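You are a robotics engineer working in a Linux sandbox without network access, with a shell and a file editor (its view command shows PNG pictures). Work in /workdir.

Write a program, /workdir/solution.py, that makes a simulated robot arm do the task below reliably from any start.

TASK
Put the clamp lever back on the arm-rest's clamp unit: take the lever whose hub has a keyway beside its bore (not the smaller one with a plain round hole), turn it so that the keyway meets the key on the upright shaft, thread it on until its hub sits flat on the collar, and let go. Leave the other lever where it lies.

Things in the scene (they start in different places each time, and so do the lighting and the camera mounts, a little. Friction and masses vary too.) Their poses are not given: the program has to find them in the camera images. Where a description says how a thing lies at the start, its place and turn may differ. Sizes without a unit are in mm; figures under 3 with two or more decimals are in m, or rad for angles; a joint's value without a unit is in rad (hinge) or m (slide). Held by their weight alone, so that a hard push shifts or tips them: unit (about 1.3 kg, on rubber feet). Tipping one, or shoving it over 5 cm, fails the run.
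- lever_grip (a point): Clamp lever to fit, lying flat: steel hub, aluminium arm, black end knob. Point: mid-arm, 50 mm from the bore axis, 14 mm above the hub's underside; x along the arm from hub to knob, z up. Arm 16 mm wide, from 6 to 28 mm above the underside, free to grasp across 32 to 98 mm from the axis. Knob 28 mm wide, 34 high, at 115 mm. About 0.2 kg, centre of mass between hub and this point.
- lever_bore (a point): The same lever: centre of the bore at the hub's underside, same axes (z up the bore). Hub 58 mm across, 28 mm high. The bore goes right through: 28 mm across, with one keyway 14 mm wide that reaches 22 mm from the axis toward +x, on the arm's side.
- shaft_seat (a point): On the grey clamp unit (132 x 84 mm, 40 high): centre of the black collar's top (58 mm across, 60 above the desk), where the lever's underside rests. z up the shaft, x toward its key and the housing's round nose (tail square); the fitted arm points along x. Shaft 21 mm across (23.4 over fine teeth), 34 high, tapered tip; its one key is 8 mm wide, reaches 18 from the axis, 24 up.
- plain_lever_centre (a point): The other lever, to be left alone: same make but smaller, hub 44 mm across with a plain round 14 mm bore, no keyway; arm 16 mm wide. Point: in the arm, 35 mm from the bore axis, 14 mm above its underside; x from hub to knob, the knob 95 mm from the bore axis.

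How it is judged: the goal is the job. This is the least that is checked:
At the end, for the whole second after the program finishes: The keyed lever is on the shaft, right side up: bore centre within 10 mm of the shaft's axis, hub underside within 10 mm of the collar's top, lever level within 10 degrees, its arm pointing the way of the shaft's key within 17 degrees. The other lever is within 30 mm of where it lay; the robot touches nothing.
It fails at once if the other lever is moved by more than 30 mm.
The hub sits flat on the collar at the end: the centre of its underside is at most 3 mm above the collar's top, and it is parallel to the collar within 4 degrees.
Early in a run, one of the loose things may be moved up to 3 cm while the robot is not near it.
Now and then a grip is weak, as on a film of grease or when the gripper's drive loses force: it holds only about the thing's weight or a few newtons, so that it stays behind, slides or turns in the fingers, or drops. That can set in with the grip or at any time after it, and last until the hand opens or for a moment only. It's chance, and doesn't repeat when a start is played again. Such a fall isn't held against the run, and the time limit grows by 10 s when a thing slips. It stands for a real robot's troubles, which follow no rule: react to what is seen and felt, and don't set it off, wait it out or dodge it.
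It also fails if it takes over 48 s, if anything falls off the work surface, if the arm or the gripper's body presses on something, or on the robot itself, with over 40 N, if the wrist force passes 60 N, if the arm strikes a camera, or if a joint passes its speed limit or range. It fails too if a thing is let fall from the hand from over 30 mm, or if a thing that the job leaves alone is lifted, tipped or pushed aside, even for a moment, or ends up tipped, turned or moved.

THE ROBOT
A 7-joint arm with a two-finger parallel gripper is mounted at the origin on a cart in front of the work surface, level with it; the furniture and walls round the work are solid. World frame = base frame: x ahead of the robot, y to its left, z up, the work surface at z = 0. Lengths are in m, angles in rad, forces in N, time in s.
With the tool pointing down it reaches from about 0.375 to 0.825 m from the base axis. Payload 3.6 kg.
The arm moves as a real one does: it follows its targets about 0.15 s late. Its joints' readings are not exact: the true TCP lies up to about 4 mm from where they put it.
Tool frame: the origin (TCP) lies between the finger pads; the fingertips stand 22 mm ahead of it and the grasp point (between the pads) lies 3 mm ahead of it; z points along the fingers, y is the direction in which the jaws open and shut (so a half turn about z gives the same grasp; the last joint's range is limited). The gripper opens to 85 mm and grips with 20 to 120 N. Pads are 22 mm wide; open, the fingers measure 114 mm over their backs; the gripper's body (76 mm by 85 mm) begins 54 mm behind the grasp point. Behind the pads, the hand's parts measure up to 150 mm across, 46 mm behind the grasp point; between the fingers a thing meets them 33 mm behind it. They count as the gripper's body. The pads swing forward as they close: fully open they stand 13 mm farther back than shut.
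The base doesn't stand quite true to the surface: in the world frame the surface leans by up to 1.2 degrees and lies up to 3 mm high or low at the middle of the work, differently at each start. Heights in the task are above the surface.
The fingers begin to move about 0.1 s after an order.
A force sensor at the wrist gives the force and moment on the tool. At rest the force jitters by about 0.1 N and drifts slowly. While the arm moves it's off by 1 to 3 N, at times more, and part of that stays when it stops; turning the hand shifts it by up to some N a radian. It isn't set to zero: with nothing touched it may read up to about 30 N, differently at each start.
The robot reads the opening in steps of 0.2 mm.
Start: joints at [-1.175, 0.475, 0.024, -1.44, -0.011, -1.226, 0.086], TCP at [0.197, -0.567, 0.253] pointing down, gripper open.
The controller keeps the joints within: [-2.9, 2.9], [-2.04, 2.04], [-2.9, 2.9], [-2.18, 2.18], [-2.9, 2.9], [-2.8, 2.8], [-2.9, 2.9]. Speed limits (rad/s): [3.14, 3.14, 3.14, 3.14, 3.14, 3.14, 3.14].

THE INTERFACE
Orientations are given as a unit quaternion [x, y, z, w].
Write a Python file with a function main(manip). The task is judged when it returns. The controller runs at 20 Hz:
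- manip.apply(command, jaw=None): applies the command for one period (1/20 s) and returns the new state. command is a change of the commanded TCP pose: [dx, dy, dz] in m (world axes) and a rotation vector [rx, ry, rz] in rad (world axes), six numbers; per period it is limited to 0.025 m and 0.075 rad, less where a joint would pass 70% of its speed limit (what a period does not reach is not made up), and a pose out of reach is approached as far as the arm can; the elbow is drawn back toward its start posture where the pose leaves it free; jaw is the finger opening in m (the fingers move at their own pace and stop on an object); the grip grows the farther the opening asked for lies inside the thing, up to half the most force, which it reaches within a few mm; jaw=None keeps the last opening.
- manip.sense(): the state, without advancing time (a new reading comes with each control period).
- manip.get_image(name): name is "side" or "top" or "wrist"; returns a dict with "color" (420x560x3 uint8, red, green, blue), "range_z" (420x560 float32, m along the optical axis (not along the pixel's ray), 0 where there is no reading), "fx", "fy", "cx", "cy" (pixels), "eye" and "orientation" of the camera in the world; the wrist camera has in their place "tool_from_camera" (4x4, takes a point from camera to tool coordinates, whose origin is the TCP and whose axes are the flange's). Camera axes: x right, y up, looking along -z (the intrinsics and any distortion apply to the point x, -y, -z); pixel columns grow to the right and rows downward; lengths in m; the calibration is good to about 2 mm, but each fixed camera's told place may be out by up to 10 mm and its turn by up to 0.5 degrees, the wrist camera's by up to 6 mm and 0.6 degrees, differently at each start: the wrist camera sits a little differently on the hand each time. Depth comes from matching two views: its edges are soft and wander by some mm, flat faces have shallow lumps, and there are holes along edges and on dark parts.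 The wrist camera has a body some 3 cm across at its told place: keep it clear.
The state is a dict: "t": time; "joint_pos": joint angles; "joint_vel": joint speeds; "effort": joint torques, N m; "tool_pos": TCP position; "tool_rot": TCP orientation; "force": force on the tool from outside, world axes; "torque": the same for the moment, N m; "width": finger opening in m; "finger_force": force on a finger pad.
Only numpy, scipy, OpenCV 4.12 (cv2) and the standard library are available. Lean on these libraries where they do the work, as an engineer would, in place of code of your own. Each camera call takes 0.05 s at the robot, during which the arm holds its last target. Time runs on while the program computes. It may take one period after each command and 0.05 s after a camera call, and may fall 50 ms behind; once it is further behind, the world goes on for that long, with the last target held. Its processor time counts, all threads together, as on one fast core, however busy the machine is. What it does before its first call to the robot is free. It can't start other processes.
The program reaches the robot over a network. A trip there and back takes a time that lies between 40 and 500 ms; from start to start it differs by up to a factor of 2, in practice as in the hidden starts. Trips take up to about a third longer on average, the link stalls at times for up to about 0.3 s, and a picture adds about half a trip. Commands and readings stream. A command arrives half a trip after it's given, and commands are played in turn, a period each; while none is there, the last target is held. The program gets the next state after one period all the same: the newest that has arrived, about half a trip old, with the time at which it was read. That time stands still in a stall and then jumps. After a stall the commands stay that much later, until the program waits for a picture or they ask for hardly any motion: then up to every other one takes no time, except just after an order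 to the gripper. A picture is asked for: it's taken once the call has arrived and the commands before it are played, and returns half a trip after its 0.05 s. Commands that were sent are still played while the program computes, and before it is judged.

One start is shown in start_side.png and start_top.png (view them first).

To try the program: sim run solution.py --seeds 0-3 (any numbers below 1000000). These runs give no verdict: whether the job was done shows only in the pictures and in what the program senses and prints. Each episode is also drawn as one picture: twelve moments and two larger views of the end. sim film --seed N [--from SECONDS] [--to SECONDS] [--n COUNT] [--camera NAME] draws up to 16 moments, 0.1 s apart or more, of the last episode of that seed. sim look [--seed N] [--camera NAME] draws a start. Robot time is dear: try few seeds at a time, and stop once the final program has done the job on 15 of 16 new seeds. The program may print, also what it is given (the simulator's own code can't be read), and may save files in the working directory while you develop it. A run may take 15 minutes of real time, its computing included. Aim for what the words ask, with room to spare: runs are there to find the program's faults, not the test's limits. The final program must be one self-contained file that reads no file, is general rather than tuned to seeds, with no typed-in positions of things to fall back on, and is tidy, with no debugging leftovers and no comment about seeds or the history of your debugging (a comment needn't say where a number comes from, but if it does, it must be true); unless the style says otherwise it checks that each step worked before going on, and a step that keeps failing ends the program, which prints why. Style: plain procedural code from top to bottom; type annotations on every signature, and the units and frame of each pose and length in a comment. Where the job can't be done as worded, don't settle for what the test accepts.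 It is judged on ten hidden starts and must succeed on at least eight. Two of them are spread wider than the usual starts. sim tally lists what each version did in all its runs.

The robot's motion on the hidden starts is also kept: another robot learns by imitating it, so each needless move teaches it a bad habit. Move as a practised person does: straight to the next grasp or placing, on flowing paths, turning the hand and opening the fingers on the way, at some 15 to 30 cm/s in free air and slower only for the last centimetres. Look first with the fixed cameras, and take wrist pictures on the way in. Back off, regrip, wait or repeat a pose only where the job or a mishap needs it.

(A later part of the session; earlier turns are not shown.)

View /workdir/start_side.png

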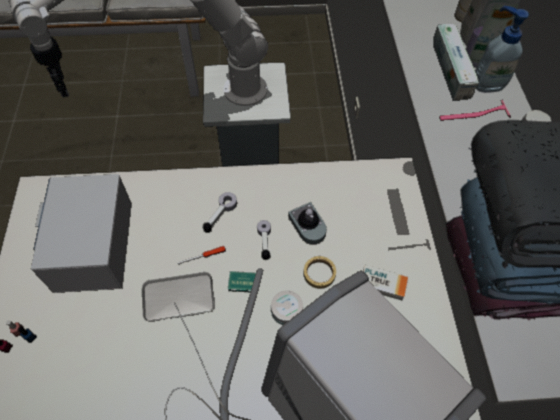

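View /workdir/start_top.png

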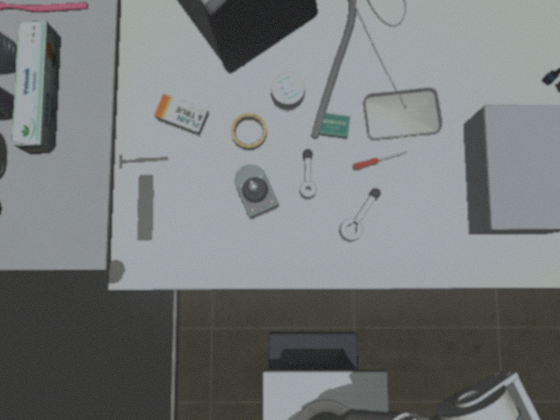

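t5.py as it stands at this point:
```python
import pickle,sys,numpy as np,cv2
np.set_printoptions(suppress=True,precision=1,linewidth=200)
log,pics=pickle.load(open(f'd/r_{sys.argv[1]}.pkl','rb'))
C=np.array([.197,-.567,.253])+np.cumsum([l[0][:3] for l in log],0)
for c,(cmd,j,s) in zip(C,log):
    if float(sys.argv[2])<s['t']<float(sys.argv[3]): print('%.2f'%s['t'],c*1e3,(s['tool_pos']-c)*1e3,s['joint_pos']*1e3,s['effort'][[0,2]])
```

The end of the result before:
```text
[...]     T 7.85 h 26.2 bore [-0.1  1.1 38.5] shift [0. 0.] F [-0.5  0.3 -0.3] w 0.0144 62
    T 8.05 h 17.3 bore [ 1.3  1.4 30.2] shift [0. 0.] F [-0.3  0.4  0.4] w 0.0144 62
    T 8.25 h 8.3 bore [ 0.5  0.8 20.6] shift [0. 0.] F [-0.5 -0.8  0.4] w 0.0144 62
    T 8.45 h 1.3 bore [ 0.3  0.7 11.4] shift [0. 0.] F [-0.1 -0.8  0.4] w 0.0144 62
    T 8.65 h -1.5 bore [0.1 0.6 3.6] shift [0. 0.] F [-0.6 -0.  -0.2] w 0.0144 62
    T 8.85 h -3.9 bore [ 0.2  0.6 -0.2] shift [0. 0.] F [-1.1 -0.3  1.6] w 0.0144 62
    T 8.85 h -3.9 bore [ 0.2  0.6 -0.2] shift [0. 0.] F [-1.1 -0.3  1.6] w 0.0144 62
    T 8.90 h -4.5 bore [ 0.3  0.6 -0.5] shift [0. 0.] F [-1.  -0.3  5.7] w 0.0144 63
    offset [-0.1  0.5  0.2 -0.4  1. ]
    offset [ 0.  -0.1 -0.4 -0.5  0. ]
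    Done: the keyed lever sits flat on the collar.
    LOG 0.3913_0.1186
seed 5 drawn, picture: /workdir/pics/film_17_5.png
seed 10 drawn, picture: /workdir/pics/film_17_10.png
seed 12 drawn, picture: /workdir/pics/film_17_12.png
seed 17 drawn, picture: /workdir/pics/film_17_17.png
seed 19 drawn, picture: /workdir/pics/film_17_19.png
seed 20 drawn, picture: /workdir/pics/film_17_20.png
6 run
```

```bash
cd /workdir; cat > t7.py <<'E'
import pickle,sys,numpy as np,cv2
np.set_printoptions(suppress=True,precision=1,linewidth=200)
log,pics=pickle.load(open(f'd/r_{sys.argv[1]}.pkl','rb'))
C=np.array([.197,-.567,.253])+np.cumsum([l[0][:3] for l in log],0)
for c,(cmd,j,s) in list(zip(C,log))[::int(sys.argv[4]) if len(sys.argv)>4 else 1]:
    if float(sys.argv[2])<s['t']<float(sys.argv[3]): print('%.2f'%s['t'],c*1e3,s['tool_pos']*1e3,j,'%.1f %.0f'%(s['width']*1e3,s['finger_force']),s['force']-pics[0][2]['force'],np.round(s['torque']-pics[0][2]['torque'],2).tolist())
o=[]
for n,im,b,a,k in pics[1:]:
    c=((im['color'][...,::-1]/255)**.6*255).astype(np.uint8).copy();cv2.putText(c,f"{n} {a['t']:.1f}",(5,20),0,.7,(0,0,255),2);o.append(c)
o=o[:12];o+=[o[0]*0]*(-len(o)%3)
cv2.imwrite('m.png',np.vstack([np.hstack(o[i:i+3]) for i in range(0,len(o),3)]))
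E
python3 t7.py 0.3619_0.1009 4 12 2; sim film --seed 12 --from 8 --to 12 --n 16 --camera wrist
```

View /workdir/m.png

```text
4.03 [ 485.2 -173.5   82.9] [ 476.2 -174.7   95.1] 0.04 40.1 0 [1.4 1.9 0.7] [0.03, -0.15, -0.75]
4.12 [ 489.8 -173.8   73. ] [ 479.4 -174.3   91.4] 0.04 40.1 0 [1.2 1.4 0.1] [0.03, -0.16, -0.75]
4.22 [ 492.9 -174.1   62.5] [ 483.6 -173.5   84.8] 0.04 40.1 0 [0.7 1.9 0. ] [0.02, -0.14, -0.74]
4.33 [ 494.7 -174.2   51.6] [ 488.1 -173.4   76.1] 0.04 40.1 0 [ 1.5  2.7 -1. ] [0.03, -0.17, -0.73]
4.42 [ 495.6 -174.3   43. ] [ 491.6 -173.5   66. ] 0.04 40.1 0 [ 1.7  1.1 -0.4] [0.02, -0.17, -0.73]
4.53 [ 496.  -174.4   37.5] [ 494.1 -173.6   55.7] 0.04 40.1 0 [2.1 0.7 0.5] [0.03, -0.17, -0.73]
4.62 [ 496.  -174.4   35.1] [ 495.4 -173.7   46.8] 0.04 40.1 0 [ 1.   1.  -0.7] [0.02, -0.17, -0.74]
4.72 [ 496.  -174.4   35.1] [ 496.  -174.2   40.5] 0.0 40.1 0 [ 1.3  0.2 -0.5] [0.01, -0.17, -0.73]
4.83 [ 496.  -174.4   35.1] [ 496.2 -174.1   37.1] 0.0 39.4 0 [1.8 0.6 0.5] [0.02, -0.16, -0.72]
4.92 [ 496.  -174.4   35.1] [ 496.3 -174.1   36. ] 0.0 25.4 0 [ 1.5  1.1 -0.1] [0.01, -0.17, -0.73]
5.03 [ 496.  -174.4   35.1] [ 496.6 -174.    36.1] 0.0 14.4 63 [1.8 0.9 0. ] [-0.0, -0.16, -0.73]
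5.12 [ 496.  -174.4   41. ] [ 496.7 -173.9   36. ] None 14.4 64 [1.2 0.9 5.1] [0.02, -0.12, -0.78]
5.22 [ 496.  -174.4   54.8] [ 496.6 -173.8   36.1] None 14.4 63 [ 1.2  0.8 -0.7] [-0.04, -0.14, -0.73]
5.33 [ 496.2 -173.5   76. ] [ 495.3 -172.5   37.9] None 14.4 63 [ 1.1  1.2 -3.2] [0.07, -0.09, -0.72]
5.42 [ 497.4 -167.3   98.3] [ 495.3 -171.7   49.1] None 14.4 63 [ 0.2  2.1 -4.1] [0.07, -0.09, -0.72]
5.53 [ 499.9 -155.2  113.8] [ 495.5 -172.4   67.6] None 14.4 63 [ 1.2  1.6 -2. ] [0.04, -0.08, -0.74]
5.62 [ 503.5 -137.1  122.3] [ 496.1 -169.8   87.9] None 14.4 63 [ 0.5  0.9 -4.1] [-0.04, -0.07, -0.75]
5.72 [ 507.7 -116.2  125.9] [ 498.6 -159.5  104.8] None 14.4 63 [ 0.8 -1.1 -2.1] [-0.0, -0.12, -0.77]
5.83 [511.9 -95.3 128.3] [ 501.9 -143.7  115.7] None 14.4 63 [ 2.1  0.6 -0.2] [0.03, -0.11, -0.8]
5.92 [516.1 -74.5 130.2] [ 506.1 -123.4  121.6] None 14.4 63 [ 2.6  1.7 -0.9] [0.01, -0.11, -0.85]
6.03 [520.3 -53.6 131.7] [ 511.1 -100.7  125.2] None 14.4 63 [ 1.5  1.1 -3. ] [0.07, -0.14, -0.86]
6.12 [524.5 -32.7 133. ] [515.5 -79.6 129.2] None 14.4 63 [ 0.  -2.   0.6] [0.07, -0.16, -0.88]
6.22 [528.7 -11.8 134. ] [519.9 -59.3 132.1] None 14.4 63 [-0.5  1.9 -0.6] [0.06, -0.15, -0.9]
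6.33 [532.8   9.1 134.9] [523.9 -39.2 133.7] None 14.4 63 [ 0.5 -1.9 -3. ] [0.03, -0.16, -0.9]
6.42 [537.   30.  135.7] [528.1 -18.1 134.9] None 14.4 63 [ 1.2 -1.4 -4. ] [0.03, -0.17, -0.89]
6.53 [541.2  50.9 136.4] [532.8   2.8 135.9] None 14.4 63 [ 1.  -0.7 -3.2] [0.03, -0.14, -0.89]
6.62 [545.4  71.7 136.9] [537.3  23.8 136.7] None 14.4 63 [ 2.  -1.2 -1.4] [0.01, -0.19, -0.87]
6.72 [549.6  92.6 137.4] [541.4  44.7 137.4] None 14.4 63 [ 2.3 -0.5  0.3] [0.02, -0.17, -0.86]
6.83 [553.8 113.5 137.8] [545.5  65.6 138. ] None 14.4 63 [ 0.1  0.4 -1.3] [-0.01, -0.17, -0.82]
6.92 [558.  134.4 138.1] [549.6  86.5 138.5] None 14.4 63 [ 1.6  2.4 -0.5] [-0.03, -0.17, -0.78]
7.03 [562.2 155.3 138.4] [553.8 107.4 138.9] None 14.4 63 [ 1.9 -0.6 -2. ] [-0.03, -0.16, -0.73]
7.12 [566.4 176.2 138.7] [557.  128.1 139.4] None 15.3 22 [-0.  -0.5 -0.3] [-0.11, -0.06, -0.68]
7.22 [570.6 197.1 138.8] [561.5 149.3 139.2] None 13.6 63 [-1.6  0.5 -8.4] [0.58, -1.02, -0.6]
7.33 [574.8 217.9 139. ] [564.6 169.8 139.7] None 13.1 59 [ 1.4 -3.2 -1.7] [-0.09, -0.05, -0.55]
7.42 [579.  238.8 139.1] [569.4 190.9 139.9] None 13.1 59 [ 3.  -2.9  1.7] [-0.09, -0.1, -0.5]
7.53 [582.8 258.2 139.1] [573.9 211.9 140.1] None 13.1 59 [ 2.3 -0.6 -1.8] [-0.1, -0.1, -0.43]
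7.62 [585.5 271.6 139.1] [578.1 232.8 140.2] None 13.1 59 [-0.2  0.4  1.5] [-0.07, -0.09, -0.36]
7.72 [587.  279.1 139.1] [582.  252.7 140.1] None 13.1 59 [ 1.4  0.  -1.5] [-0.03, -0.12, -0.31]
7.83 [587.3 280.6 139.1] [584.  269.4 140. ] None 13.1 59 [ 1.   0.8 -1.2] [-0.04, -0.08, -0.28]
7.92 [587.3 280.6 139.1] [584.1 282.3 140. ] None 13.1 59 [-0.2  2.1 -0.7] [0.18, -0.0, -0.25]
8.22 [586.2 280.4 139.1] [587.1 282.6 138.9] None 13.1 59 [ 0.4  1.  -2.2] [-0.05, -0.05, -0.21]
8.32 [580.4 279.3 138.6] [588.6 279.3 138.8] None 13.1 60 [ 0.4 -2.1 -1.7] [-0.24, -0.11, -0.22]
8.42 [570.3 277.4 136.5] [587.4 280.4 138.2] None 13.1 59 [ 0.8 -0.1 -1.5] [-0.05, -0.09, -0.23]
8.52 [556.5 274.9 131.6] [582.8 279.1 137.6] None 13.1 59 [ 0.4 -0.8 -2.2] [-0.06, -0.1, -0.22]
8.62 [544.  272.6 122.9] [574.4 276.6 136.3] None 13.1 59 [-0.  -0.7 -2.2] [-0.07, -0.11, -0.2]
8.72 [535.1 270.9 110.5] [562.6 274.7 132.5] None 13.1 59 [ 0.3 -0.2 -2.2] [-0.08, -0.06, -0.21]
8.82 [530.3 270.   99.1] [555.6 271.3 129.6] None 13.1 58 [ 5.6 -0.4 22.3] [-0.13, -1.15, -0.26]
8.92 [528.5 269.7  91.1] [545.9 268.3 119.6] None 12.7 59 [ 2.1 -3.9 12.8] [-0.15, -0.35, -0.26]
9.02 [528.2 269.6  87.6] [535.9 270.2 107.9] None 12.7 59 [ 1.5 -1.   7.2] [-0.0, 0.02, -0.23]
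9.12 [528.3 269.6  86.8] [533.3 270.4 100.6] None 12.7 59 [ 2.  -1.9  6.3] [-0.01, -0.03, -0.23]
9.22 [528.5 269.5  84.8] [531.5 270.8  95.6] None 12.7 59 [ 1.4 -1.1  5.6] [0.05, 0.02, -0.26]
9.32 [529.3 269.1  81.9] [531.2 270.9  93.2] None 12.7 59 [ 2.  -1.4  6.2] [0.02, -0.05, -0.24]
9.42 [530.8 268.3  78.5] [531.3 270.7  91.1] None 12.7 60 [ 1.  -1.3  6.3] [-0.01, 0.06, -0.23]
9.52 [533.  267.1  75.6] [532.  270.5  88.4] None 12.7 60 [ 2.  -1.1  5.8] [0.09, 0.05, -0.25]
9.62 [535.8 265.7  73.2] [533.2 269.9  85.3] None 12.7 60 [ 2.4 -1.   5.9] [0.07, 0.08, -0.25]
9.72 [538.7 264.1  71. ] [535.  268.9  82.3] None 12.7 61 [ 2.1 -0.9  5.5] [0.18, 0.08, -0.27]
9.82 [541.7 262.5  68.9] [536.6 267.3  79.2] None 12.7 62 [1.2 0.2 5.3] [0.34, 0.18, -0.31]
9.92 [544.5 261.   66.6] [538.  265.3  76.1] None 12.7 62 [0.1 0.4 4.7] [0.53, 0.3, -0.35]
10.02 [547.3 259.6  64.1] [539.3 263.4  73. ] None 12.7 63 [-0.2  0.9  5.3] [0.58, 0.32, -0.38]
10.12 [549.9 258.2  61.5] [542.3 261.9  69.5] None 12.7 63 [0.3 0.7 3.8] [0.52, 0.47, -0.32]
10.22 [552.5 256.8  58.8] [545.3 260.4  66.2] None 12.7 63 [ 0.6 -0.5  3. ] [0.34, 0.53, -0.3]
10.32 [554.9 255.6  55.9] [548.2 259.   63.1] None 12.7 63 [0.2 0.4 4.9] [0.42, 0.76, -0.27]
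10.42 [557.2 254.4  52.9] [551.1 257.5  60.1] None 12.7 64 [-1.3  0.5  5.3] [0.42, 0.75, -0.25]
10.52 [559.3 253.2  49.7] [553.8 256.1  57.1] None 12.7 64 [-1.5  0.5  4.5] [0.41, 0.72, -0.25]
10.62 [561.3 252.2  46.4] [556.2 254.8  54.2] None 12.7 64 [-2.  -0.4  4.8] [0.17, 0.7, -0.14]
10.72 [563.2 251.2  43.1] [558.5 253.9  51. ] None 12.7 64 [-1.8 -0.3  5.9] [0.42, 0.82, -0.22]
10.82 [565.  250.3  39.7] [560.6 252.8  47.8] None 12.7 64 [-0.3 -0.2  5. ] [0.39, 0.76, -0.24]
10.92 [566.7 249.4  36.2] [562.7 252.1  45.4] None 12.7 65 [-5.  -0.3 17.4] [0.35, 1.36, -0.13]
11.02 [566.7 249.4  36.2] [564.6 253.2  45. ] 0.04 12.7 70 [-9.6 -3.  42.2] [-0.36, 2.46, -0.22]
11.12 [566.7 249.4  36.2] [566.3 254.8  44.7] 0.04 13.4 56 [-12.2  -2.5  38.2] [-0.41, 2.04, -0.15]
11.22 [566.7 249.4  36.2] [569.  254.2  38.9] 0.04 27.1 0 [ 0.4 -0.8 -0.5] [-0.04, -0.02, -0.23]
11.32 [566.7 249.4  40.4] [569.9 249.8  37.4] None 39.6 0 [ 0.6 -1.1 -0.7] [-0.15, -0.09, -0.23]
11.42 [566.7 249.4  50.2] [568.7 249.7  36.5] None 40.1 0 [ 0.  -0.  -0.3] [-0.01, -0.03, -0.24]
11.52 [566.7 249.4  65.6] [567.  249.1  37.1] None 40.1 0 [ 0.4 -1.  -0.2] [-0.04, -0.02, -0.22]
11.62 [566.7 249.4  81. ] [565.4 248.5  44.7] None 40.1 0 [ 0.1 -0.6  0.9] [-0.04, -0.03, -0.22]
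11.72 [566.7 249.4  90.8] [564.3 248.   58.3] None 40.1 0 [-0.5  0.7  0.6] [-0.05, -0.04, -0.21]
11.82 [566.7 249.4  95. ] [565.9 249.   74.1] None 40.1 0 [-0.4 -0.5 -0.6] [-0.02, -0.04, -0.23]
11.92 [567.6 249.3  95.3] [566.5 249.5  85.8] 0.04 40.1 0 [0.8 0.6 0.4] [-0.05, -0.04, -0.22]
picture: /workdir/pics/part_2_12.png
```

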